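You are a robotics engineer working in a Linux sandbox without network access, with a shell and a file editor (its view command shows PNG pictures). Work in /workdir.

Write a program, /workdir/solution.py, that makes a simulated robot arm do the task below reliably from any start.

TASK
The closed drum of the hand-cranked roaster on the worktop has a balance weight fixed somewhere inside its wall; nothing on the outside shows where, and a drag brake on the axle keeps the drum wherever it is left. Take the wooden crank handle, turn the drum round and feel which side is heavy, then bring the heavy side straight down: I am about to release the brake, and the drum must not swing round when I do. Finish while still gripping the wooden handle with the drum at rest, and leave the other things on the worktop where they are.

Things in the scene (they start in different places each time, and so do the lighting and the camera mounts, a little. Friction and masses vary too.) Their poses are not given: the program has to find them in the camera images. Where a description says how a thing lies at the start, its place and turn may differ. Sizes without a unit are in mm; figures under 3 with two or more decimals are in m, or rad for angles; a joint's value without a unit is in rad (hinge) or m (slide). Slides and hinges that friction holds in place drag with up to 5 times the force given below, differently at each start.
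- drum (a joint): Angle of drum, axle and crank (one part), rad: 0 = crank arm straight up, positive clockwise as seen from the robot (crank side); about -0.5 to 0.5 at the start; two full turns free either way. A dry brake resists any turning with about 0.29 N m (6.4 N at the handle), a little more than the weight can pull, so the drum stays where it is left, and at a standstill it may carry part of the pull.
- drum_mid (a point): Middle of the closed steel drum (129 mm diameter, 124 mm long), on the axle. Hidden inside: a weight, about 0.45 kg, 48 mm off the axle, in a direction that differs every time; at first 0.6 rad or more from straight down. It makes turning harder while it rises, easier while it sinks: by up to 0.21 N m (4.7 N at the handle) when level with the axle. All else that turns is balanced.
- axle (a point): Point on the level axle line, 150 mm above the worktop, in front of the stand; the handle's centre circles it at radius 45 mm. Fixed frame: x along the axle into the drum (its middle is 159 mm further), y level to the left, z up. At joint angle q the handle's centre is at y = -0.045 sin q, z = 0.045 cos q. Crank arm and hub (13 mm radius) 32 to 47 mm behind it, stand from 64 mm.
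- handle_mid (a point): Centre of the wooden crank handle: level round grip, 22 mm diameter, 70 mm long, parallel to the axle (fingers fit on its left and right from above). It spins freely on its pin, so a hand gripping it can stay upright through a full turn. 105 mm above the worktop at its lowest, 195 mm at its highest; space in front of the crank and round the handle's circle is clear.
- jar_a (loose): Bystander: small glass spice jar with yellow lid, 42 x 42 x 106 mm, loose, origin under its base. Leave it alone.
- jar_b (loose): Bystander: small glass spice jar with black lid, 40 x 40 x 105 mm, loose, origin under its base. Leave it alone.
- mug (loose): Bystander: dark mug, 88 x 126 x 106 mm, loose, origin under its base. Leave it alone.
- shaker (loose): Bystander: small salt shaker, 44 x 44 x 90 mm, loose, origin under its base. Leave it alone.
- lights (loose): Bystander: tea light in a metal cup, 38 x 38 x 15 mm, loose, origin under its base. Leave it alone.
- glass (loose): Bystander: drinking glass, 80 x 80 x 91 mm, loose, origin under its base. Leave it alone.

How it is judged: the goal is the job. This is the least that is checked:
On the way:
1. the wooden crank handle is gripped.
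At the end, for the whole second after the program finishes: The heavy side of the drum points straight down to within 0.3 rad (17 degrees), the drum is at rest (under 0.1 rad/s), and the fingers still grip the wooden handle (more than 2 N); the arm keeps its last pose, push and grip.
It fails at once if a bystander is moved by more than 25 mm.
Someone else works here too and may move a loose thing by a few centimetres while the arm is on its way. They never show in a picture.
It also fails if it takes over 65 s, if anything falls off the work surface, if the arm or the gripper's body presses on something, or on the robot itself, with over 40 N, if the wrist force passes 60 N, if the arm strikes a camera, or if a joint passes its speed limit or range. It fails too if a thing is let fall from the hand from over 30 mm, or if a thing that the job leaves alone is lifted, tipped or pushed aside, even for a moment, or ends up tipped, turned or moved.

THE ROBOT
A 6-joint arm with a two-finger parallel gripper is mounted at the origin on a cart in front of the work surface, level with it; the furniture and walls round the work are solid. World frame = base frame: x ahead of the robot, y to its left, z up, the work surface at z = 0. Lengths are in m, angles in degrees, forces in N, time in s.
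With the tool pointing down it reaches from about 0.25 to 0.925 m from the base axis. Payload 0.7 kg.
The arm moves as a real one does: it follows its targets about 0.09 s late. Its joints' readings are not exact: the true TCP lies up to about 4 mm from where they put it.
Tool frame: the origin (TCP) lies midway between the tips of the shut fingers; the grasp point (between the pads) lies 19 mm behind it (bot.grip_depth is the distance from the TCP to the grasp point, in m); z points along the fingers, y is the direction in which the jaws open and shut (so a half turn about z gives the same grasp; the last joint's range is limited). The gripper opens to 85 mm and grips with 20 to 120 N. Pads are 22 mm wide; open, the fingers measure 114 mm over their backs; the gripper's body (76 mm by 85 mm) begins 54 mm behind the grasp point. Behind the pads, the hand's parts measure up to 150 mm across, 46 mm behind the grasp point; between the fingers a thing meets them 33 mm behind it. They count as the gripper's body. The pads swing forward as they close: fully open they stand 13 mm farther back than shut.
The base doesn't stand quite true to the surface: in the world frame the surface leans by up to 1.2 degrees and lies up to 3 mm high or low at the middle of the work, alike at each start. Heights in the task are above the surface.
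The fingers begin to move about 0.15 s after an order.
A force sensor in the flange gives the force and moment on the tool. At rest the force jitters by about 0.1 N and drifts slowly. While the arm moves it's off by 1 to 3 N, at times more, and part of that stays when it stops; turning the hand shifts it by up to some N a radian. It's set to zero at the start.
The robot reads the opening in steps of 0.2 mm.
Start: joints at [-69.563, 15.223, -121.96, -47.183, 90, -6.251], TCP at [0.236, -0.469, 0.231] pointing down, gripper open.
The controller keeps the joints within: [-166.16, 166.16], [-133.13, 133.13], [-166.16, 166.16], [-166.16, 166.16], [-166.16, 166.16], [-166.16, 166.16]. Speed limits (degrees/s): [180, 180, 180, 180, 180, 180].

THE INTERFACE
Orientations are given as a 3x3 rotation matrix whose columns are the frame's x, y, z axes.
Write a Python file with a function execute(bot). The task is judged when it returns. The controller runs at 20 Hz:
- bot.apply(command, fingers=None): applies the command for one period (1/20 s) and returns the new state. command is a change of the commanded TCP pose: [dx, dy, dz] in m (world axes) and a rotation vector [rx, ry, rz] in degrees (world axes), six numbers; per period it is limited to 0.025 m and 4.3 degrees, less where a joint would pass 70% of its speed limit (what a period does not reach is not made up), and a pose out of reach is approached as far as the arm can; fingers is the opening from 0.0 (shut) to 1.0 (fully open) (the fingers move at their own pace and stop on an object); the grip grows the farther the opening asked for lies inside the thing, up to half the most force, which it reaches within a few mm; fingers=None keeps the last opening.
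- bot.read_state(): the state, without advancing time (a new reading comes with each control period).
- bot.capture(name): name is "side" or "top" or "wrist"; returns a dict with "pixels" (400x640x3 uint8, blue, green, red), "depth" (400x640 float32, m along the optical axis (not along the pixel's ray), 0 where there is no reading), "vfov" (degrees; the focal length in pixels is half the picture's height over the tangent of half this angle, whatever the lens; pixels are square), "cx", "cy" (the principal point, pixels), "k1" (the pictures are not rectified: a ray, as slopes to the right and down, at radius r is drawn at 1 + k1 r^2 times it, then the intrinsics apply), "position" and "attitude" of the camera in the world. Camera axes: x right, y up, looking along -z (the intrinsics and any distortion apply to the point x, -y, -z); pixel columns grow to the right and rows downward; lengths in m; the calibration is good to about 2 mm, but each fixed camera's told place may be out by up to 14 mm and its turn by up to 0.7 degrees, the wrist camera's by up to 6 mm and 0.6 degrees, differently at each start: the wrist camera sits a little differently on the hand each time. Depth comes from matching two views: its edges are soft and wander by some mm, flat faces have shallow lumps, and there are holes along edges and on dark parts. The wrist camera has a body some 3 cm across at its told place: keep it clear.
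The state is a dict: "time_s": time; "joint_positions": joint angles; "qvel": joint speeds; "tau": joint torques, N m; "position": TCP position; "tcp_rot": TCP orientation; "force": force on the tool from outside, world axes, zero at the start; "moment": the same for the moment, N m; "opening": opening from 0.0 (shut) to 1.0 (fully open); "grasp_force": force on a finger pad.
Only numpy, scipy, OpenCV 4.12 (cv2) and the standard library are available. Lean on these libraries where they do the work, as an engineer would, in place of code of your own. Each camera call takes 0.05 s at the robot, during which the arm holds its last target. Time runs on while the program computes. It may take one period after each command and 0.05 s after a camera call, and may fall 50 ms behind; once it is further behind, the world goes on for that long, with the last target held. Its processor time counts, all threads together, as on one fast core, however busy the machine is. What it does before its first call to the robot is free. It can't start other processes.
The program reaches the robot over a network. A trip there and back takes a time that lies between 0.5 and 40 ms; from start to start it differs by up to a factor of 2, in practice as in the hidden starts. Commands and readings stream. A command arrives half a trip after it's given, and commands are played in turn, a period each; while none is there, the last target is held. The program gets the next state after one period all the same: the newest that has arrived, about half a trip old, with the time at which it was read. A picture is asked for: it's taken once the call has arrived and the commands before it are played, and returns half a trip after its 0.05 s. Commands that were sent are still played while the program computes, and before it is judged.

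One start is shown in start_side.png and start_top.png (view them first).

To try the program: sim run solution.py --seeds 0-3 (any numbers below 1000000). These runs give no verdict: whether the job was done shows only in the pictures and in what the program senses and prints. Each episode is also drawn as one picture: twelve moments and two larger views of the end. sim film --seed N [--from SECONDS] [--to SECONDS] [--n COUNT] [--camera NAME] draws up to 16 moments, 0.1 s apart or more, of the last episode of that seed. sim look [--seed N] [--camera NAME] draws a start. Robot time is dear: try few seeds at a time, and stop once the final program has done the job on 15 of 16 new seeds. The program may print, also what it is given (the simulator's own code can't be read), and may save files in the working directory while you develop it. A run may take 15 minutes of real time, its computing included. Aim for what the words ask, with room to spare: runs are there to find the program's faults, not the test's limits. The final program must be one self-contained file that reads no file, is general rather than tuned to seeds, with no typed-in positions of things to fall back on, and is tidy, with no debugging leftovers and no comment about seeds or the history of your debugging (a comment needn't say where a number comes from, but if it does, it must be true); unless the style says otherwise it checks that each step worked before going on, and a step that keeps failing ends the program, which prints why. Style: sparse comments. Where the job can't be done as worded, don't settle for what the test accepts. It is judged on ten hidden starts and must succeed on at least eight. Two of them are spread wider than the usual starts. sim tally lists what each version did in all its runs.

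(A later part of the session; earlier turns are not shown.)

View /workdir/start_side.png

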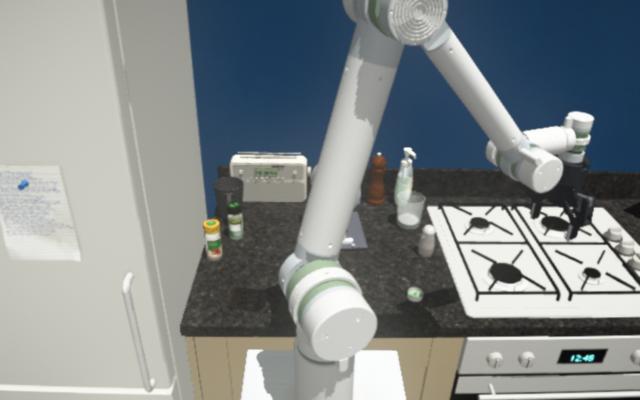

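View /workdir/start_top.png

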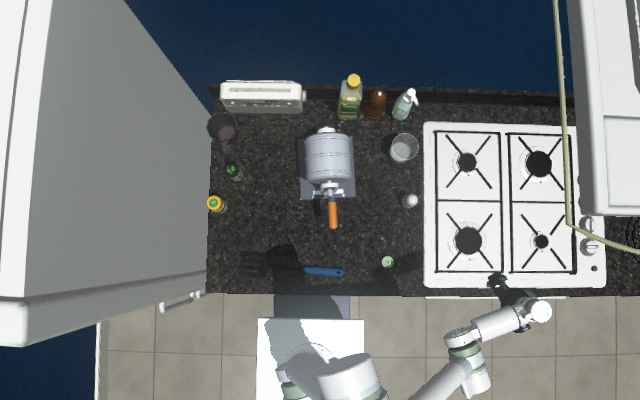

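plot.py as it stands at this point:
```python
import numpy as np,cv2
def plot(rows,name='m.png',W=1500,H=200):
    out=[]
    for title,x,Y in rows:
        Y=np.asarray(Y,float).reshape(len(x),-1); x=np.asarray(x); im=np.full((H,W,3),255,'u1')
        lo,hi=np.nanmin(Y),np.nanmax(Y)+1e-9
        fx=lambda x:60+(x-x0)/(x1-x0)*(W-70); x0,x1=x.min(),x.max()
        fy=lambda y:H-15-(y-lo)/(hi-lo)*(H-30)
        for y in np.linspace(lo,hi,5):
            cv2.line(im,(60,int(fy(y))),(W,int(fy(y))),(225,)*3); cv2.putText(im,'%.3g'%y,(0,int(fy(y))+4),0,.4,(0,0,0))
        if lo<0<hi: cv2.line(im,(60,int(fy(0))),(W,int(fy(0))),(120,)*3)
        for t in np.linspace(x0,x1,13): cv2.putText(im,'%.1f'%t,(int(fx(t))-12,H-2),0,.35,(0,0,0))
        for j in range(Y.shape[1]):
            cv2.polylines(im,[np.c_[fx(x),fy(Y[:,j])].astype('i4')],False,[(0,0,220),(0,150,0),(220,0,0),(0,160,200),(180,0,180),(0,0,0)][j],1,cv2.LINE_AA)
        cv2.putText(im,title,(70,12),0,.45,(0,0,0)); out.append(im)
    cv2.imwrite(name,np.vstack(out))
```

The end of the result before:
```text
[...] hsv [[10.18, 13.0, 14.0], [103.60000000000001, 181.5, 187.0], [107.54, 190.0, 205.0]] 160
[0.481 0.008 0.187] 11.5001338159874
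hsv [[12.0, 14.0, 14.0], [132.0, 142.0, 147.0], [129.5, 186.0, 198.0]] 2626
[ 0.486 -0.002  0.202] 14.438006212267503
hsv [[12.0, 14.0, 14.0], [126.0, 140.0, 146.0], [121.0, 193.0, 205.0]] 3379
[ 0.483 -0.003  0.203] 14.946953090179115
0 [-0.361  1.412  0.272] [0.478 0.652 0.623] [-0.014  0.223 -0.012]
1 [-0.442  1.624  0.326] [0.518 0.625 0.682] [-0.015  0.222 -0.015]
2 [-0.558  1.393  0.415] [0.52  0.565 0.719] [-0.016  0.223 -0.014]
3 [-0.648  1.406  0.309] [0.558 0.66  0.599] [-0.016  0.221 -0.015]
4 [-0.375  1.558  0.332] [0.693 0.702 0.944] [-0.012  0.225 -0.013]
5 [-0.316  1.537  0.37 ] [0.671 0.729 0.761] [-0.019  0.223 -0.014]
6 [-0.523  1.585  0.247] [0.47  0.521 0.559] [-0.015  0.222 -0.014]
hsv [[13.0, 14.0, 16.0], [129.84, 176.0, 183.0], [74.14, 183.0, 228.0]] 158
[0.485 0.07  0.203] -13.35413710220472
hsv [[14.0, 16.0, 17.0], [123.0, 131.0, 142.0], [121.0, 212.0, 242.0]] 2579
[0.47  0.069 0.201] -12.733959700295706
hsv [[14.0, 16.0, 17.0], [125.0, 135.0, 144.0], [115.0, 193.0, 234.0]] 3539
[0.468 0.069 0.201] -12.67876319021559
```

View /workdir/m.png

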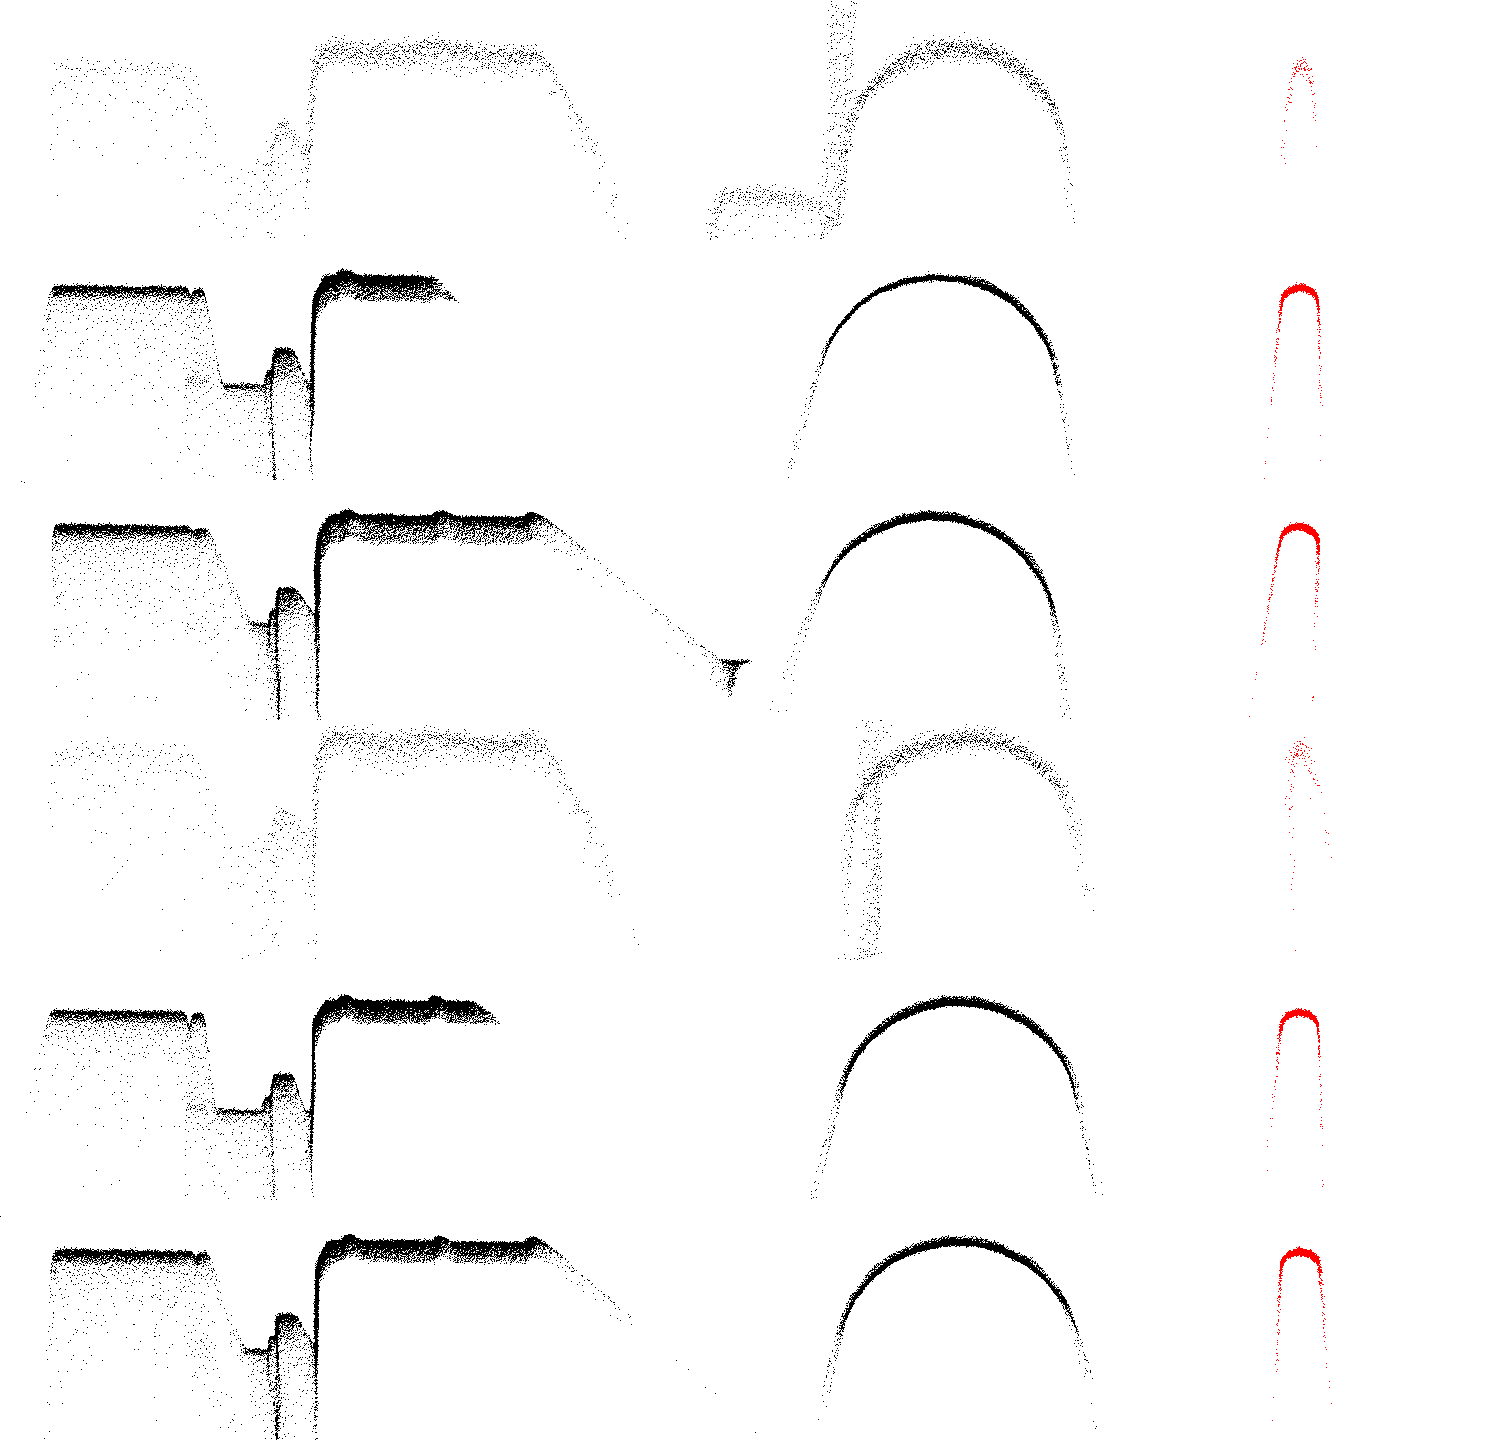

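```bash
cd /workdir; cat > solution.py <<'E'
"""Crank the roaster's drum both ways, feel its hidden weight and park it heavy side down."""
from collections import namedtuple

import cv2
import numpy as np
from scipy.optimize import least_squares
from scipy.spatial.transform import Rotation

DT = 0.05
UP = np.array([0.0, 0.0, 1.0])

CRANK_RADIUS = 0.045
HANDLE_RADIUS = 0.011
DRUM_RADIUS = 0.0645
DRUM_SETBACK = 0.159
JAW_SPAN = 0.085

LEAN = np.radians(20)  # leaning the hand back keeps the wrist camera off the drum
HOVER_HEIGHT = 0.32
TURN_SPEED = 0.7  # rad/s
TURN_ACCEL = 1.5  # rad/s^2
RUN_IN = 0.45  # rad turned before the readings count
ADMITTANCE = 0.0003  # m/s per N
FORCE_LIMIT = 50.0

# frame: columns are the directions along the axle, to the left and up
Roaster = namedtuple("Roaster", "handle frame angle")
Weight = namedtuple("Weight", "down pull drag")


class StepFailed(Exception):
    pass


def retry(step, tries):
    for _ in range(tries - 1):
        try:
            return step()
        except StepFailed as why:
            print(f"Trying again: {why}")
    return step()


def radial(q):
    return np.stack([np.zeros_like(q), -np.sin(q), np.cos(q)], axis=-1)


def tangent(q):
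    return radial(q + np.pi / 2)


def wrap(angle):
    return (angle + np.pi) % (2 * np.pi) - np.pi


def ramp(distance, speed, accel):
    """Progress, period by period, along a trapezoidal speed profile."""
    speed = min(speed, np.sqrt(max(abs(distance), 1e-6) * accel))
    count = int(np.ceil((abs(distance) / speed + speed / accel) / DT))
    t = (np.arange(count) + 0.5) * DT
    v = np.minimum(speed, accel * np.minimum(t, t[::-1]))
    return distance * np.cumsum(v) / v.sum()


def point_cloud(shot):
    depth = shot["depth"]
    rows, cols = depth.shape
    focal = rows / 2 / np.tan(np.radians(shot["vfov"]) / 2)
    u, v = np.meshgrid(np.float32((np.arange(cols) - shot["cx"]) / focal),
                       np.float32((np.arange(rows) - shot["cy"]) / focal))
    bend, scale = float(shot["k1"]) * (u * u + v * v), 1.0
    for _ in range(4):
        scale = 1 / (1 + bend * scale * scale)
    local = np.dstack([u * scale * depth, -v * scale * depth, -depth]).reshape(-1, 3)
    points = (local @ shot["attitude"].T + shot["position"]).reshape(rows, cols, 3)
    points[depth <= 0] = np.nan
    return points


def thin(points, count=400):
    return points[np.linspace(0, len(points) - 1, min(count, len(points))).astype(int)]


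def fit_roaster(wood, scene):
    """Fit handle and drum as parallel cylinders; None if this patch is not the handle."""
    origin = np.median(wood, axis=0)
    wood = wood[abs(wood[:, 2] - origin[2]) < 0.015]
    if len(wood) < 30:
        return None
    axis = np.linalg.eigh(np.cov(wood[:, :2].T))[1][:, -1]
    rough = Rotation.from_euler("z", np.arctan(axis[1] / axis[0])).as_matrix()
    wood, scene = (wood - origin) @ rough, (scene - origin) @ rough
    low, high = np.percentile(wood, [2, 98], axis=0)
    length, width, _ = high - low
    middle = (low[0] + high[0]) / 2
    drum = scene[(abs(scene[:, 0] - middle - DRUM_SETBACK) < 0.048)
                 & (abs(scene[:, 1]) < 0.085) & (scene[:, 2] > -0.018)]
    if not (0.05 < length < 0.09 and width < 0.035 and len(drum) > 200):
        return None
    wood, drum = thin(wood), thin(drum)

    def misfit(p):
        across = Rotation.from_euler("ZY", p[:2]).as_matrix()[:, 1:]
        return np.r_[np.linalg.norm(wood @ across - p[2:4], axis=1) - HANDLE_RADIUS,
                     np.linalg.norm(drum @ across - p[4:6], axis=1) - DRUM_RADIUS]

    guess = [0, 0, 0, -HANDLE_RADIUS, np.median(drum[:, 1]), -HANDLE_RADIUS - CRANK_RADIUS]
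    fit = least_squares(misfit, guess, loss="soft_l1", f_scale=0.001, x_scale="jac", max_nfev=25)
    sine = (fit.x[4] - fit.x[2]) / CRANK_RADIUS
    if np.median(abs(fit.fun)) > 0.004 or abs(sine) > 0.95:
        return None
    frame = rough @ Rotation.from_euler("ZY", fit.x[:2]).as_matrix()
    return Roaster(origin + frame @ np.r_[middle, fit.x[2:4]], frame, np.arcsin(sine))


def find_roaster(bot, camera):
    shot = bot.capture(camera)
    points = point_cloud(shot)
    level = (points[..., 2] > 0.15) & (points[..., 2] < 0.25)
    hsv = cv2.cvtColor(shot["pixels"], cv2.COLOR_BGR2HSV)
    wood = cv2.inRange(hsv, (6, 80, 50), (23, 255, 255)) * level
    _, labels, stats, _ = cv2.connectedComponentsWithStats(wood)
    for label in 1 + np.argsort(-stats[1:, cv2.CC_STAT_AREA])[:8]:
        roaster = fit_roaster(points[labels == label], points[level])
        if roaster:
            return roaster
    raise StepFailed(f"the {camera} camera shows no wooden handle with a drum behind it")


def hand_attitude(roaster):
    return roaster.frame @ Rotation.from_euler("y", -LEAN).as_matrix() @ np.diag([1, -1, -1])


class Arm:
    def __init__(self, bot):
        self.bot = bot
        self.state = bot.read_state()
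        self.target = np.array(self.state["position"])
        self.force_offset = np.zeros(3)

    @property
    def force(self):
        return self.state["force"] - self.force_offset

    @property
    def holds_handle(self):
        gap = self.state["opening"] * JAW_SPAN
        return self.state["grasp_force"] > 5 and abs(gap - 2 * HANDLE_RADIUS) < 0.006

    def step(self, position, turn=(0, 0, 0), fingers=None):
        self.state = self.bot.apply(np.r_[position - self.target, turn], fingers)
        self.target = position

    def wait(self, seconds, fingers=None):
        for _ in range(round(seconds / DT)):
            self.step(self.target, fingers=fingers)

    def pose_error(self, position, attitude):
        turn = Rotation.from_matrix(attitude @ self.state["tcp_rot"].T).as_rotvec(degrees=True)
        return position - self.state["position"], turn

    def move(self, position, attitude, speed=0.25):
        shift, turn = self.pose_error(position, attitude)
        for _ in range(3):
            start = self.target = position - shift
            seconds = max(np.linalg.norm(shift) / speed, np.linalg.norm(turn) / 45, 0.2)
            done = 0.0
            for share in ramp(1.0, 1 / seconds, 3 / seconds):
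                self.step(start + share * shift, (share - done) * turn)
                done = share
                if np.linalg.norm(self.force) > 25:
                    self.step(np.array(self.state["position"]))
                    raise StepFailed("the hand met an obstacle")
            self.wait(0.3)
            shift, turn = self.pose_error(position, attitude)
            if np.linalg.norm(shift) < 0.002 and np.linalg.norm(turn) < 0.7:
                return
        raise StepFailed("the arm does not reach its target")

    def zero_force(self, frame):
        """A sensor offset looks just like the weight: measure it by cranking in free air."""
        start, readings = self.target, []
        for way in (1, -1):
            for q in ramp(way * 2 * np.pi, 2.0, 8.0):
                self.step(start + CRANK_RADIUS * frame @ (tangent(q) - tangent(0.0)))
                readings.append(self.state["force"])
        self.wait(0.2)
        if np.std(readings, axis=0).max() > 3:
            raise StepFailed("the force sensor is unsteady in free air")
        self.force_offset = np.mean(readings, axis=0)

    def give_way(self, fingers=None):
        self.step(self.target + ADMITTANCE * DT * self.force, fingers=fingers)

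    def relax(self, seconds, fingers=None):
        for _ in range(round(seconds / DT)):
            self.give_way(fingers)


class Crank:
    """The gripped crank. Points and forces are in the roaster's axes."""

    def __init__(self, arm, roaster):
        self.arm, self.frame = arm, roaster.frame
        self.centre = arm.state["position"] @ self.frame - CRANK_RADIUS * radial(roaster.angle)

    def angle_of(self, point):
        spoke = point - self.centre
        return np.arctan2(-spoke[..., 1], spoke[..., 2])

    @property
    def angle(self):
        return self.angle_of(self.arm.state["position"] @ self.frame)

    def turn(self, amount):
        """Drive round the axle, yielding in the other two directions; return points and forces."""
        arm = self.arm
        target = arm.target @ self.frame
        start = self.angle_of(target)
        along, radius = (target - self.centre)[0], (target - self.centre) @ radial(start)
        points, forces, loose = [], [], 0
        for q in start + ramp(amount, TURN_SPEED, TURN_ACCEL):
            arm.step(self.frame @ (self.centre + radius * radial(q) + [along, 0, 0]))
            force = arm.force @ self.frame
            along += ADMITTANCE * DT * force[0]
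            radius += ADMITTANCE * DT * force @ radial(self.angle)
            points.append(arm.state["position"] @ self.frame)
            forces.append(force)
            loose = 0 if arm.holds_handle else loose + 1
            if loose > 4:
                raise StepFailed("the handle slipped out of the fingers")
            if np.linalg.norm(force) > FORCE_LIMIT:
                arm.relax(1.0)
                raise StepFailed("the crank jams")
        return np.array(points), np.array(forces)

    def fit_centre(self, points):
        def misfit(centre):
            return np.linalg.norm(points[:, 1:] - centre, axis=1) - CRANK_RADIUS

        self.centre[1:] = least_squares(misfit, self.centre[1:]).x

    def sweep(self, way):
        """Points and forces of one full turn at steady speed."""
        points, forces = self.turn(way * (2 * np.pi + 1.5 * RUN_IN))
        q = np.unwrap(self.angle_of(points))
        steady = abs(abs(q - q[0]) - RUN_IN - np.pi) < np.pi
        return points[steady], forces[steady]

    def fit_weight(self, sweeps):
        """Force along the circle = drag of that sweep - pull * sin(q - down)."""
        terms, felt = [], []
        for (points, forces), which in zip(sweeps, np.eye(len(sweeps))):
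            q = self.angle_of(points)
            terms.append(np.c_[np.cos(q), -np.sin(q), np.tile(which, (len(q), 1))])
            felt.append(np.sum(forces * tangent(q), axis=1))
        a, b, *drags = np.linalg.lstsq(np.vstack(terms), np.concatenate(felt), rcond=None)[0]
        return Weight(np.arctan2(a, b), np.hypot(a, b), np.mean(np.abs(drags)))


def hover(arm, roaster):
    spot = roaster.handle + 0.04 * roaster.frame[:, 0]
    arm.move(np.r_[arm.target[:2], HOVER_HEIGHT], arm.state["tcp_rot"])
    arm.move(np.r_[spot[:2], HOVER_HEIGHT], hand_attitude(roaster))


def grip_handle(arm):
    roaster = retry(lambda: find_roaster(arm.bot, "wrist"), 2)
    attitude = hand_attitude(roaster)
    grip = roaster.handle - 0.004 * roaster.frame[:, 0] + arm.bot.grip_depth * attitude[:, 2]
    arm.move(grip + 0.12 * UP, attitude)
    arm.zero_force(roaster.frame)
    arm.wait(DT, fingers=0.6)
    arm.move(grip, attitude, speed=0.1)
    for opening in np.linspace(0.48, 0.2, 30):
        arm.give_way(opening)
    arm.relax(0.8, fingers=0.0)
    if not arm.holds_handle:
        arm.wait(0.8, fingers=1.0)
        hover(arm, roaster)
        raise StepFailed("the fingers did not close on the handle")
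    return Crank(arm, roaster)


def feel_weight(crank):
    sweeps = []
    for way in (1, -1):
        sweeps.append(crank.sweep(way))
        crank.fit_centre(np.vstack([points for points, _ in sweeps]))
    there, back = (crank.fit_weight([sweep]) for sweep in sweeps)
    weight = crank.fit_weight(sweeps)
    print(f"Heavy side down at {there.down:.2f} rad clockwise, {back.down:.2f} rad anticlockwise; "
          f"pull {weight.pull:.1f} N, drag {weight.drag:.1f} N")
    if weight.pull < 1.5 or abs(wrap(there.down - back.down)) > 0.6:
        raise StepFailed("the two turns show no clear heavy side")
    return weight


def park(crank, down):
    for _ in range(3):
        crank.turn(wrap(down - crank.angle))
        crank.arm.relax(1.0)
        if abs(wrap(down - crank.angle)) < 0.05:
            break
    else:
        raise StepFailed("the drum does not stop with its heavy side down")
    crank.arm.wait(0.5)
    if not crank.arm.holds_handle:
        raise StepFailed("the handle is no longer gripped")


def execute(bot):
    arm = Arm(bot)
    try:
        hover(arm, retry(lambda: find_roaster(bot, "top"), 3))
        crank = retry(lambda: grip_handle(arm), 2)
        weight = feel_weight(crank)
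        park(crank, weight.down)
        print(f"Parked {wrap(crank.angle - weight.down):+.2f} rad from where the weight hangs lowest")
    except StepFailed as why:
        print(f"Stopped, do not release the brake: {why}")
E
cat > wrap.txt <<'E'

import pickle
_ex=execute
_fr=find_roaster; _R=[]; _C=[]
def find_roaster(b,c):
    r=_fr(b,c); _R.append(tuple(r)); print(c,r.handle.round(4),Rotation.from_matrix(r.frame).as_euler('ZYX',degrees=True).round(2),round(r.angle,3)); return r
_ci=Crank.__init__
def _i(s,a,r): _ci(s,a,r); _C.append((s,s.centre.copy(),a.state['time_s']))
Crank.__init__=_i
class _B:
    def __init__(s,b): s.b=b; s.log=[]; s.caps=[]; s.grip_depth=b.grip_depth; s.read_state=b.read_state
    def capture(s,n): c=s.b.capture(n); s.caps.append(c); return c
    def apply(s,c,f=None): r=s.b.apply(c,f); s.log.append(dict(r,cmd=c)); return r
def execute(bot):
    b=_B(bot); _ex(b); d=dict(log=b.log,caps=b.caps,R=_R)
    if _C:
        c,c0,t0=_C[-1]; d.update(frame=c.frame,centre=c.centre,c0=c0,t0=t0,off=c.arm.force_offset)
        print('dcentre mm',((c.centre-c0)*1e3).round(1),'off',d['off'].round(1),'endF',c.arm.force.round(1),'grip',round(c.arm.state['grasp_force'],1),round(c.arm.state['opening']*85,1))
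    n='logs/%d.pkl'%(b.caps[0]['position'][0]*1e6); print(n); pickle.dump(d,open(n,'wb'))
E
cat > an.py <<'E'
import sys,pickle,glob,os
from plot import *
from solution import radial,tangent
rows=[]
for f in sorted(glob.glob('logs/*'),key=os.path.getmtime)[-int(sys.argv[1]):] if sys.argv[1].isdigit() else sys.argv[1:]:
    d=pickle.load(open(f,'rb')); L=[l for l in d['log'] if l['time_s']>d['t0']-4]; g=lambda k:np.array([l[k] for l in L]); t=g('time_s')
    P=g('position')@d['frame']-d['centre']; F=(g('force')-d['off'])@d['frame']; q=np.unwrap(np.arctan2(-P[:,1],P[:,2]))
    C=np.cumsum(g('cmd')[:,:3],0)@d['frame']; i=np.searchsorted(t,d['t0']-2.2); C+=P[i]-C[i]
    rows+=[(f+' F axial(r) radial(g) tang(b) q',t,np.c_[F[:,0],(F*radial(q)).sum(1),(F*tangent(q)).sum(1),q]),('x, r, rcmd mm',t,np.clip(np.c_[P[:,0],np.hypot(P[:,1],P[:,2])-.045,np.hypot(C[:,1],C[:,2])-.045]*1e3,-6,6)),('grip, gap',t,np.c_[g('grasp_force'),g('opening')*85])]
plot(rows,H=220)
E
mkdir -p logs; cat solution.py wrap.txt > dbg.py; sim run dbg.py --seeds 1-2; python3 an.py 2
```

View /workdir/m.png

```text
seed 1: ran (46.78 s)
  peaks (forces smoothed over 0.04 s; joint_speed as a share of its limit): {'wrist_N': 30.23, 'joint_speed': 0.23}
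  printed:
    top [0.4807 0.0102 0.185 ] [13.76  1.    0.  ] -0.15
    wrist [ 0.4861 -0.0032  0.1952] [15.6  0.7 -0. ] -0.205
    Heavy side down at -2.83 rad clockwise, -2.82 rad anticlockwise; pull 4.4 N, drag 18.1 N
    Stopped, do not release the brake: the drum does not stop with its heavy side down
    dcentre mm [ 0.  -0.7  0.6] off [0.1 6.1 1.4] endF [  4.  -13.    3.8] grip 63.9 20.2
    logs/358179.pkl
seed 2: ran (46.28 s)
  peaks (forces smoothed over 0.04 s; joint_speed as a share of its limit): {'wrist_N': 29.06, 'joint_speed': 0.23}
  printed:
    top [0.4871 0.0766 0.207 ] [-12.18   0.04   0.  ] -0.071
    wrist [0.4698 0.0689 0.1925] [-12.63   0.59   0.  ] 0.084
    Heavy side down at 2.27 rad clockwise, 2.25 rad anticlockwise; pull 4.3 N, drag 19.2 N
    Stopped, do not release the brake: the drum does not stop with its heavy side down
    dcentre mm [0.  0.6 0.5] off [-0.2  1.1  0.4] endF [ 2.  -8.2  1.7] grip 63.7 20.2
    logs/351826.pkl
seed 1 drawn, picture: /workdir/pics/film_6_1.png
seed 2 drawn, picture: /workdir/pics/film_6_2.png
2 run
```

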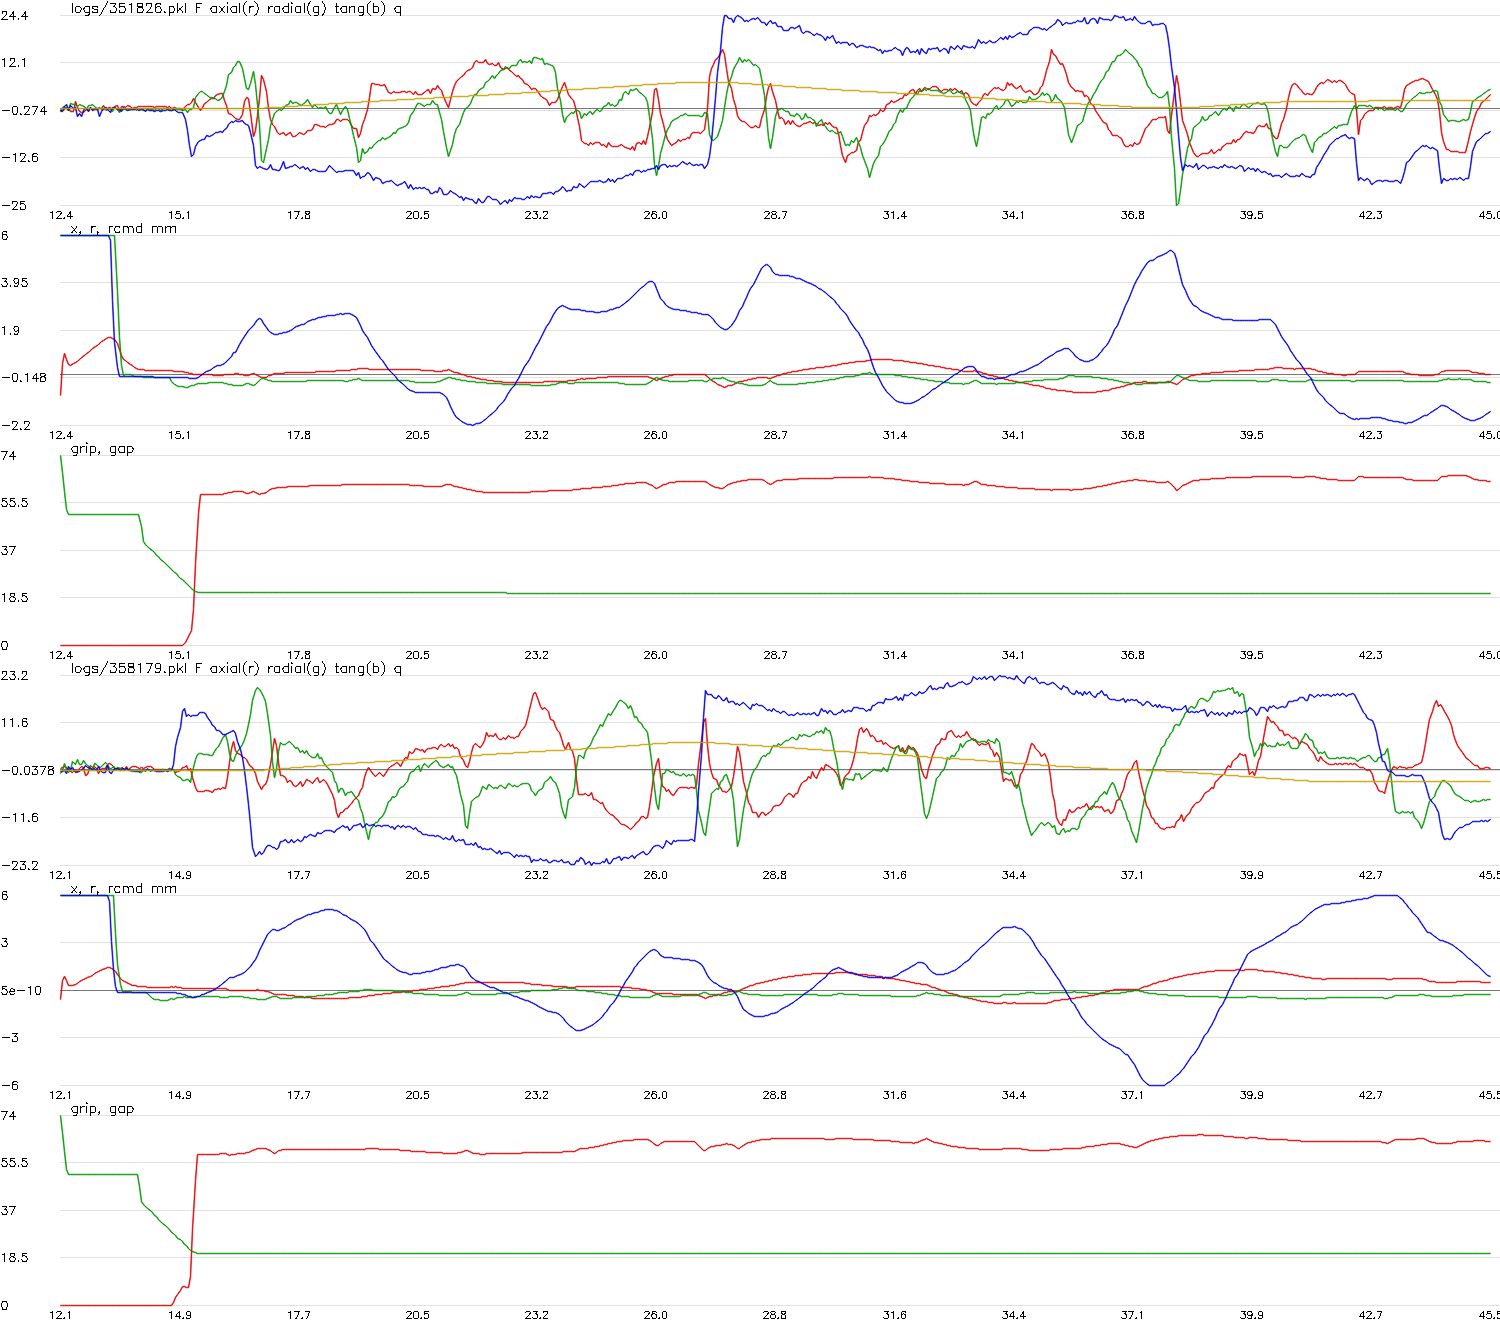

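```bash
cd /workdir; cat > a.py <<'E'
import sys,pickle,glob,os
from plot import *
from solution import radial,tangent
from scipy.spatial.transform import Rotation as Ro
rows=[]
for f in sorted(glob.glob('logs/*'),key=os.path.getmtime)[-2:]:
    d=pickle.load(open(f,'rb')); L=[l for l in d['log'] if l['time_s']>d['t0']-2.2]; g=lambda k:np.array([l[k] for l in L]); t=g('time_s')
    P=g('position')@d['frame']-d['centre']; F=(g('force')-d['off'])@d['frame']; q=np.unwrap(np.arctan2(-P[:,1],P[:,2]))
    C=np.cumsum(g('cmd')[:,:3],0)@d['frame']; C+=P[0]-C[0]; qc=np.unwrap(np.arctan2(-C[:,1],C[:,2]))
    E=P-np.vstack([C[:2],C[:-2]]); k=t>39.5
    rows+=[('F',t,F),('P-C mm',t,E*1e3),('q qc',t[k],np.c_[q,qc][k]),('rot',t,Ro.from_matrix(g('tcp_rot')@g('tcp_rot')[0].T).as_rotvec(degrees=True))]
plot(rows,H=190)
E
python3 a.py
```

View /workdir/m.png

View /workdir/pics/film_6_1.png

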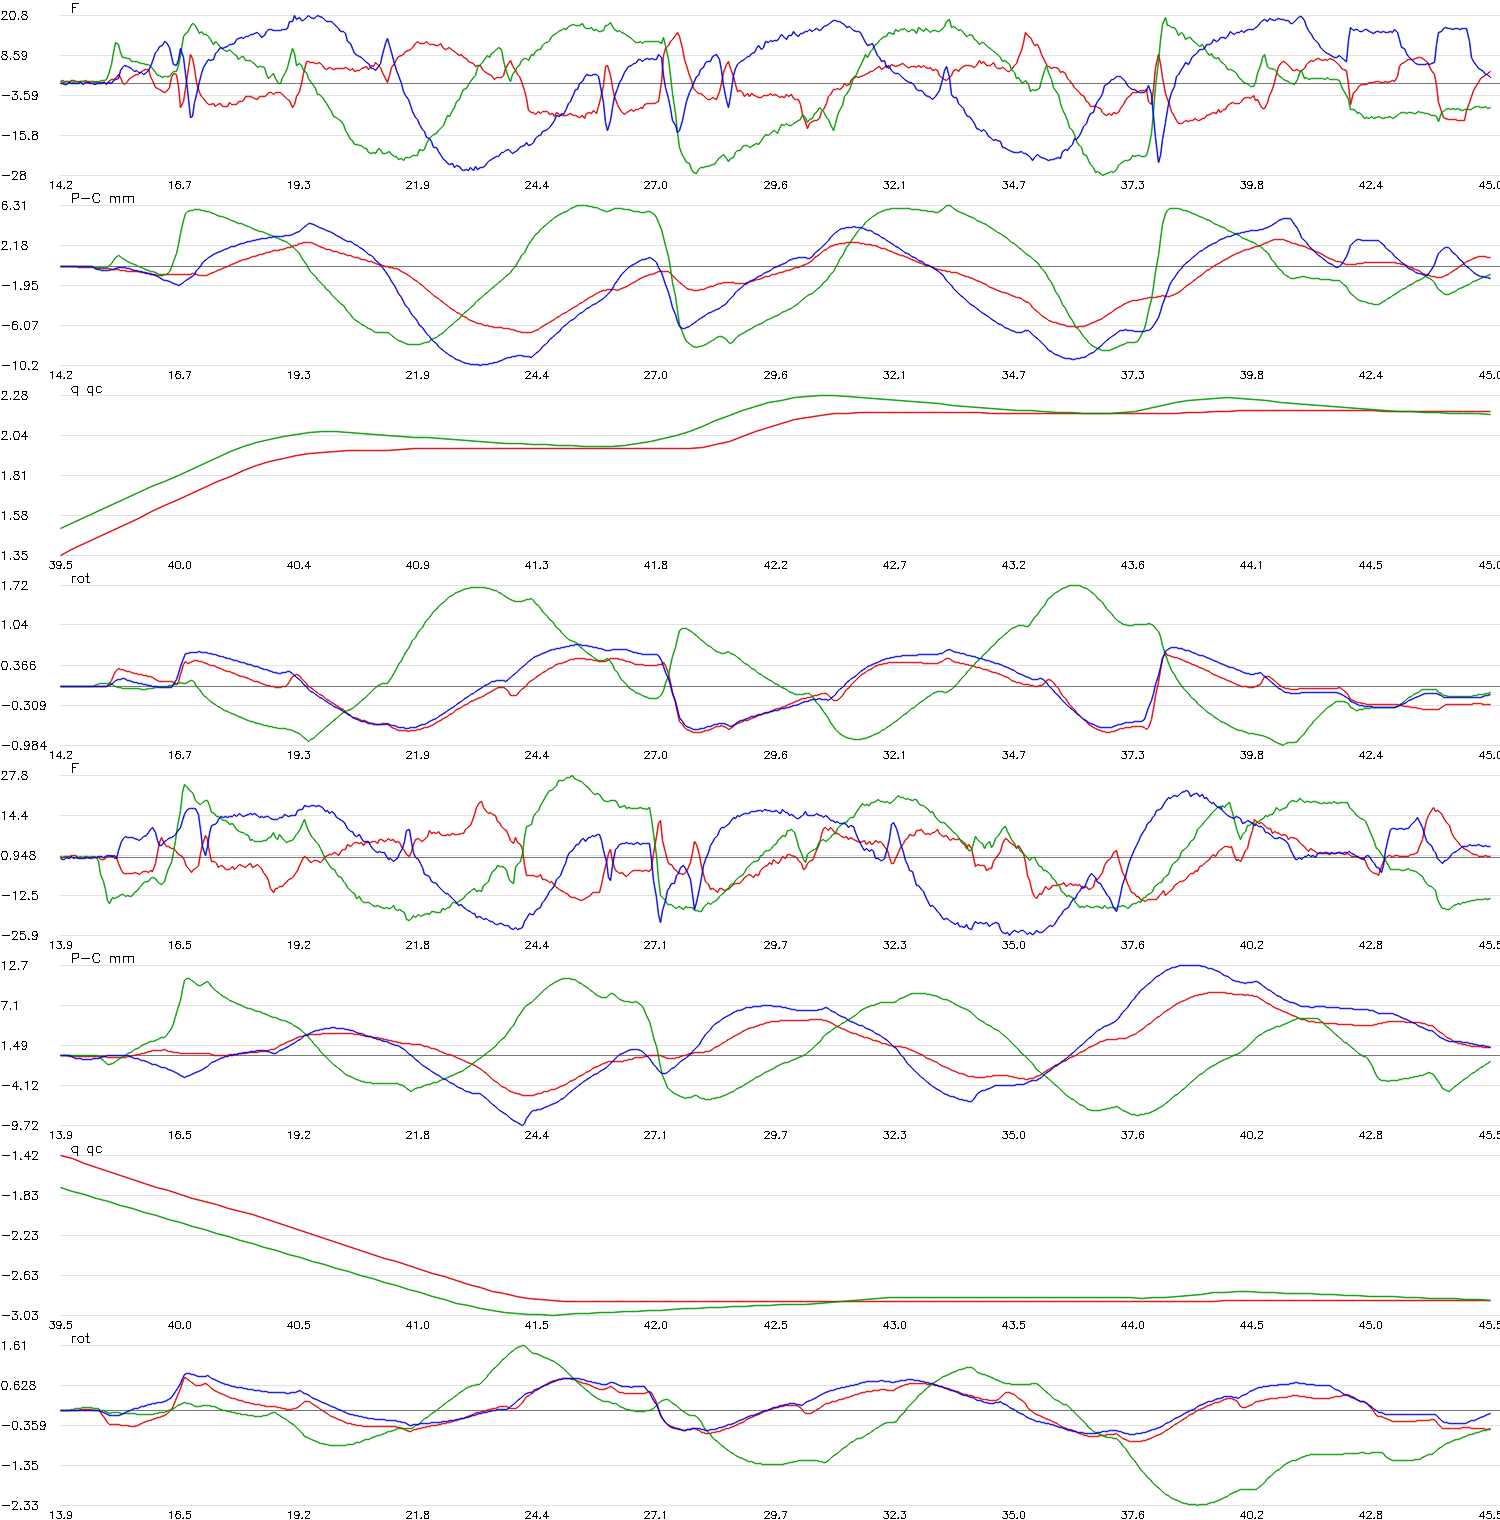

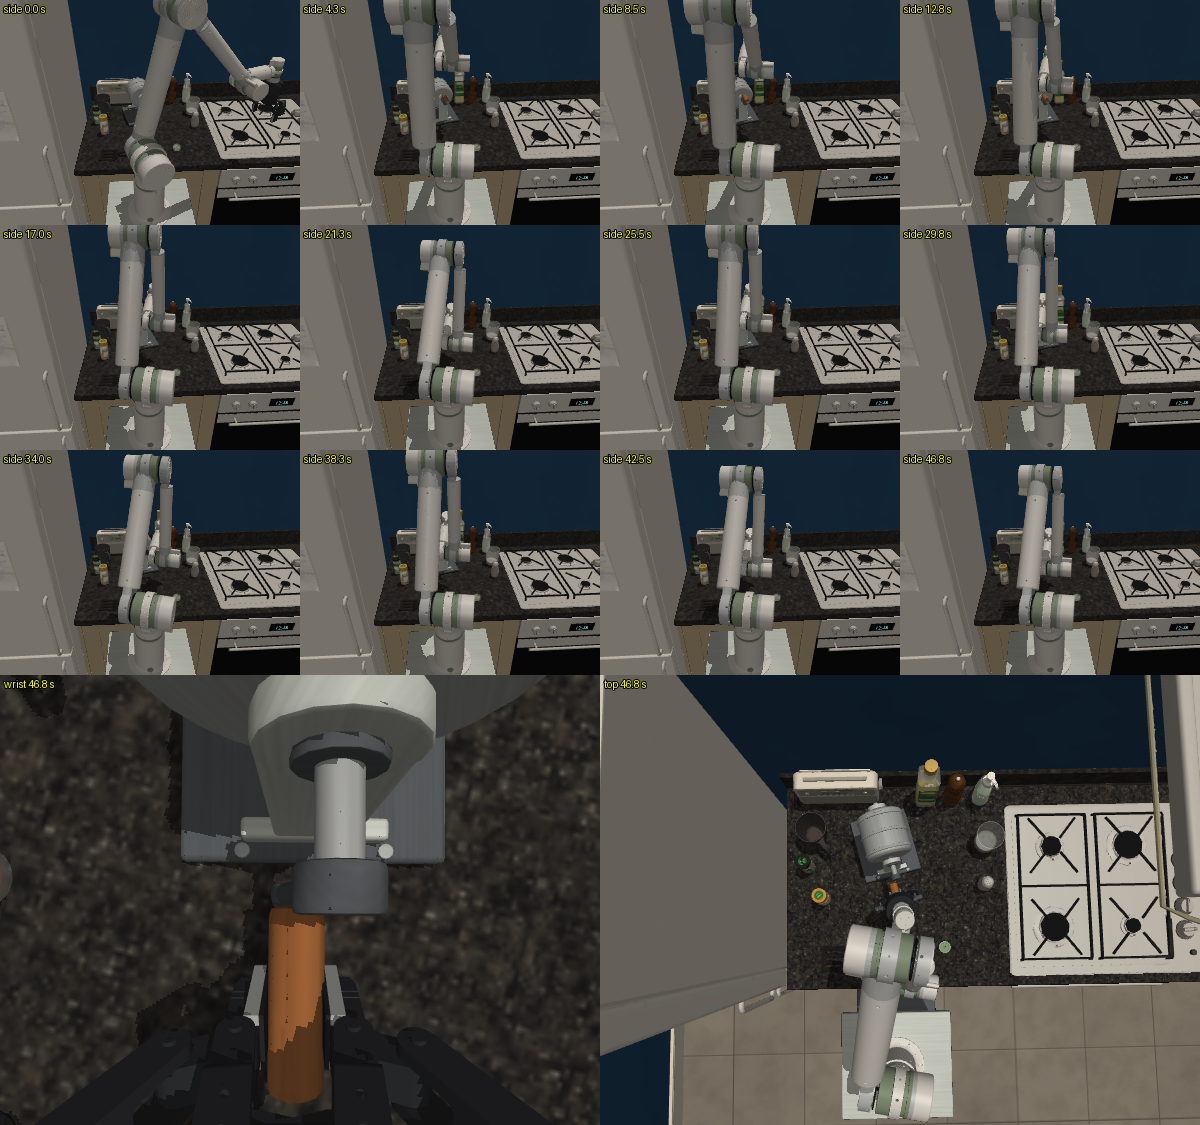

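```bash
cd /workdir; cat > ed.py <<'E'
s=open('solution.py').read()
def between(a,b,new):
    global s
    i=s.index(a); j=s.index(b,i); s=s[:i]+new+s[j:]
between('    def give_way','class Crank','''    def relax(self, seconds):
        """Bring the target to where the hand really is, so that the arm stops pushing."""
        for _ in range(round(seconds / DT)):
            self.step(self.target + 0.2 * (self.state["position"] - self.target))


''')
between('class Crank','    def fit_weight','''class Crank:
    """The gripped crank. Points and forces are in the roaster's axes."""

    def __init__(self, arm, roaster):
        self.arm, self.frame = arm, roaster.frame
        self.centre = self.point - CRANK_RADIUS * radial(roaster.angle)

    @property
    def point(self):
        return self.arm.state["position"] @ self.frame

    @property
    def angle(self):
        return self.angle_of(self.point)

    def angle_of(self, point):
        spoke = point - self.centre
        return np.arctan2(-spoke[..., 1], spoke[..., 2])

    def turn(self, amount, end_speed):
        """Lead the springy arm round until the crank itself has turned by amount."""
        arm, way = self.arm, np.sign(amount)
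        aim = self.angle_of(arm.target @ self.frame)
        off_circle = arm.target @ self.frame - self.centre - CRANK_RADIUS * radial(aim)
        left, speed, loose = abs(amount), 0.0, 0
        points, forces = [], []
        while left > 0.01:
            speed = min(TURN_SPEED, speed + TURN_ACCEL * DT, end_speed + 2 * left)
            aim += way * speed * DT
            off_circle *= 0.9
            before = self.angle
            arm.step(self.frame @ (self.centre + CRANK_RADIUS * radial(aim) + off_circle))
            left -= way * wrap(self.angle - before)
            points.append(self.point)
            forces.append(arm.force @ self.frame)
            loose = 0 if arm.holds_handle else loose + 1
            if loose > 4:
                raise StepFailed("the handle slipped out of the fingers")
            if np.linalg.norm(arm.force) > FORCE_LIMIT or abs(wrap(aim - self.angle)) > 0.8:
                raise StepFailed("the crank jams")
        return np.array(points), np.array(forces)

    def fit_centre(self, points):
        def misfit(centre):
            return np.linalg.norm(points[:, 1:] - centre, axis=1) - CRANK_RADIUS

        self.centre[1:] = least_squares(misfit, self.centre[1:]).x

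    def sweep(self, way):
        """Points and forces of one full turn at steady speed."""
        points, forces = self.turn(way * (2 * np.pi + 2 * RUN_IN), end_speed=0.25)
        q = np.unwrap(self.angle_of(points))
        steady = abs(abs(q - q[0]) - RUN_IN - np.pi) < np.pi
        return points[steady], forces[steady]

''')
s=s.replace('''        arm.give_way(opening)
    arm.relax(0.8, fingers=0.0)
''','''        arm.wait(DT, fingers=opening)
    arm.wait(0.3, fingers=0.0)
    arm.relax(0.6)
''')
between('def park','def execute','''def park(crank, down):
    crank.turn(wrap(down - crank.angle), end_speed=0.08)
    crank.arm.relax(1.0)
    resting = crank.angle
    crank.arm.wait(0.5)
    if not crank.arm.holds_handle:
        raise StepFailed("the handle is no longer gripped")
    if abs(wrap(crank.angle - down)) > 0.07 or abs(wrap(crank.angle - resting)) > 0.01:
        raise StepFailed("the drum is not at rest with its heavy side down")


''')
s=s.replace('        park(crank, weight.down)','        retry(lambda: park(crank, weight.down), 3)')
s=s.replace('RUN_IN = 0.45','RUN_IN = 0.25').replace('ADMITTANCE = 0.0003  # m/s per N\n','')
s=s.replace('''    except StepFailed as why:
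        print(f"Stopped''','''    except StepFailed as why:
        arm.relax(1.0)
        print(f"Stopped''')
open('solution.py','w').write(s)
E
python3 ed.py; cat solution.py wrap.txt > dbg.py; sim run dbg.py --seeds 1-3; python3 an.py 3
```

View /workdir/m.png

```text
seed 1: ran (44.18 s)
  peaks (forces smoothed over 0.04 s; joint_speed as a share of its limit): {'wrist_N': 46.1, 'joint_speed': 0.23}
  printed:
    top [0.4807 0.0102 0.185 ] [13.76  1.    0.  ] -0.15
    wrist [ 0.4861 -0.0032  0.1952] [15.6  0.7 -0. ] -0.205
    Heavy side down at -2.79 rad clockwise, -2.85 rad anticlockwise; pull 4.4 N, drag 18.1 N
    Parked +0.01 rad from where the weight hangs lowest
    dcentre mm [ 0.  -0.5  0.5] off [0.1 6.1 1.4] endF [-0.6 -1.6 12.4] grip 66.4 20.2
    logs/358179.pkl
seed 2: ran (44.08 s)
  peaks (forces smoothed over 0.04 s; joint_speed as a share of its limit): {'wrist_N': 42.04, 'joint_speed': 0.23}
  printed:
    top [0.4871 0.0766 0.207 ] [-12.18   0.04   0.  ] -0.071
    wrist [0.4698 0.0689 0.1925] [-12.63   0.59   0.  ] 0.084
    Heavy side down at 2.28 rad clockwise, 2.24 rad anticlockwise; pull 4.3 N, drag 19.3 N
    Parked -0.00 rad from where the weight hangs lowest
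    dcentre mm [0.  0.6 0.4] off [-0.2  1.1  0.4] endF [ 4.2 -3.8 11.8] grip 65.7 20.2
    logs/351826.pkl
seed 3: ran (28.07 s)
  peaks (forces smoothed over 0.04 s; joint_speed as a share of its limit): {'wrist_N': 49.08, 'joint_speed': 0.23}
  printed:
    top [ 0.4716 -0.1126  0.2029] [3.95 1.89 0.  ] -0.437
    wrist [ 0.4689 -0.0982  0.1938] [ 3.44  0.73 -0.  ] -0.406
    Stopped, do not release the brake: the crank jams
    dcentre mm [0. 0. 0.] off [-1.7 -0.1 -1. ] endF [-16.3   2.4  18.4] grip 67.1 20.0
    logs/366080.pkl
seed 1 drawn, picture: /workdir/pics/film_9_1.png
seed 2 drawn, picture: /workdir/pics/film_9_2.png
seed 3 drawn, picture: /workdir/pics/film_9_3.png
3 run
```

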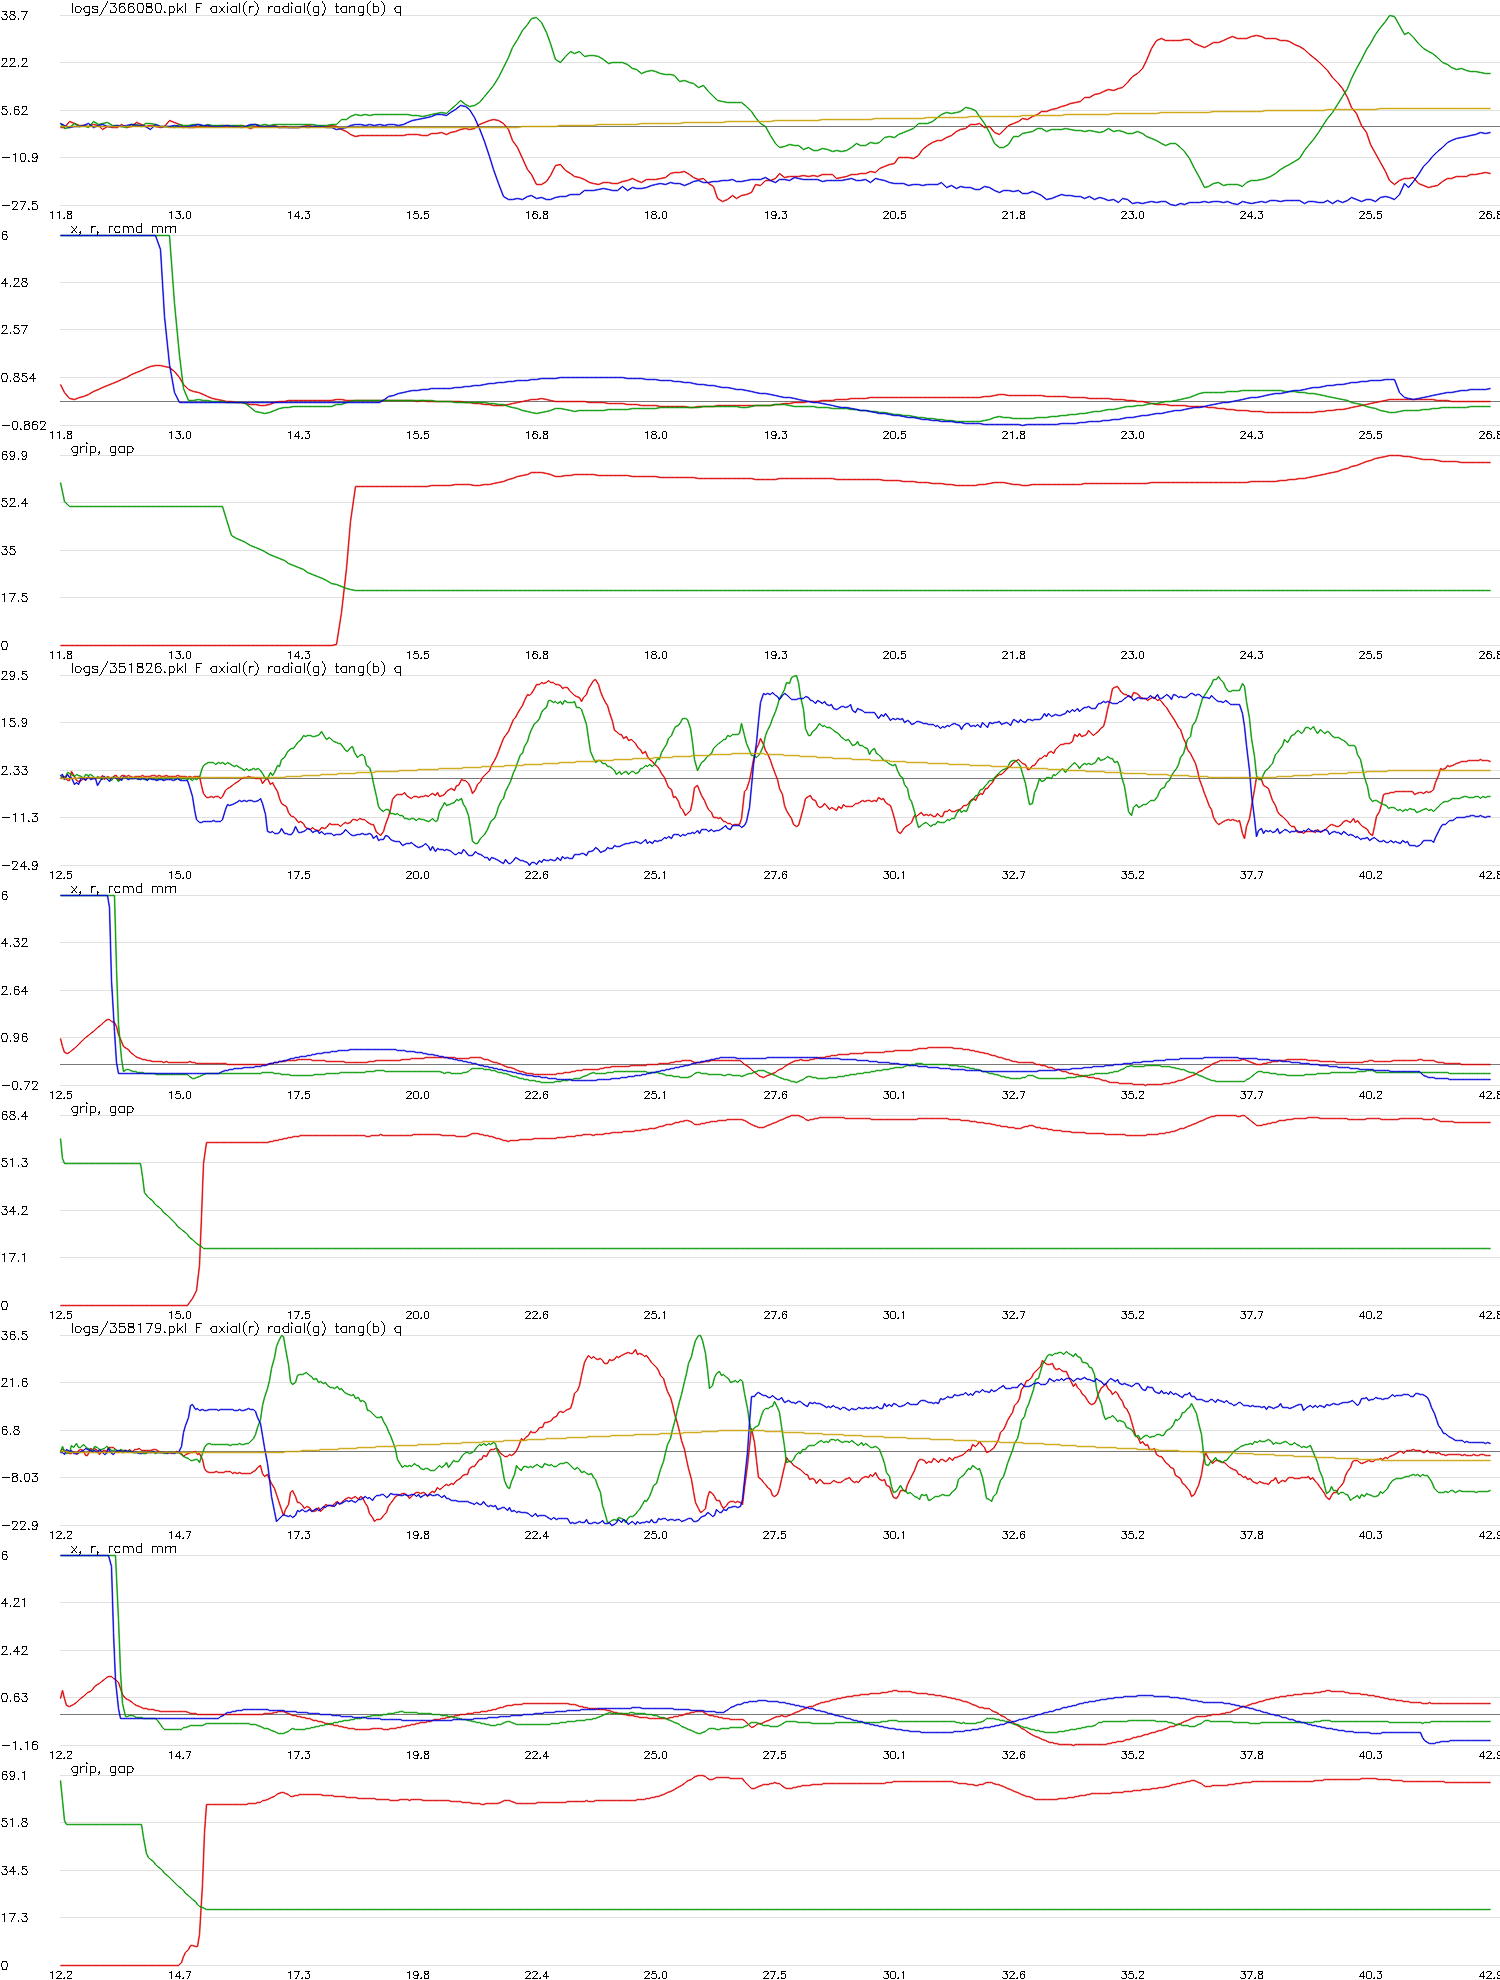

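```bash
cd /workdir; cat > a.py <<'E'
import sys,pickle,glob,os,numpy as np
np.set_printoptions(precision=3,suppress=True)
for f in sorted(glob.glob('logs/*'),key=os.path.getmtime)[-3:]:
    d=pickle.load(open(f,'rb')); L=[l for l in d['log'] if l['time_s']>d['t0']-2.2]; g=lambda k:np.array([l[k] for l in L]); t=g('time_s')
    P=g('position'); F=g('force')-d['off']
    C=np.cumsum(g('cmd')[:,:3],0); C+=P[0]-C[0]
    E=(P-np.vstack([C[:2],C[:-2]]))*1e3
    K=np.linalg.lstsq(E,F,rcond=None)[0].T; M=np.linalg.lstsq(F,E,rcond=None)[0].T
    print(f);print(np.c_[M,np.linalg.inv(K)], (F-E@K.T).std(0), np.linalg.eigvalsh((M+M.T)/2), np.diff(t).max())
E
python3 a.py
```

```text
logs/366080.pkl
[[-0.07  -0.012 -0.056 -0.236  0.024 -0.195]
 [ 0.504  0.238  0.419  1.389  0.074  1.143]
 [-0.271 -0.035 -0.097 -0.883  0.061 -0.563]] [7.423 4.096 7.798] [-0.398  0.075  0.394] 0.05000000000000071
logs/351826.pkl
[[-0.098  0.086 -0.058 -0.183  0.092 -0.11 ]
 [-0.04   0.319 -0.008  0.082  0.355  0.069]
 [-0.179  0.09   0.03  -0.428  0.092 -0.104]] [6.096 4.107 5.834] [-0.172  0.098  0.325] 0.05000000000000426
logs/358179.pkl
[[-0.088 -0.072 -0.06   5.184 -1.227  4.315]
 [ 0.312  0.291  0.258 -8.152  2.19  -6.778]
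 [-0.169 -0.016  0.017  5.726 -1.329  4.953]] [6.535 4.535 6.831] [-0.216  0.086  0.35 ] 0.05000000000000426
```

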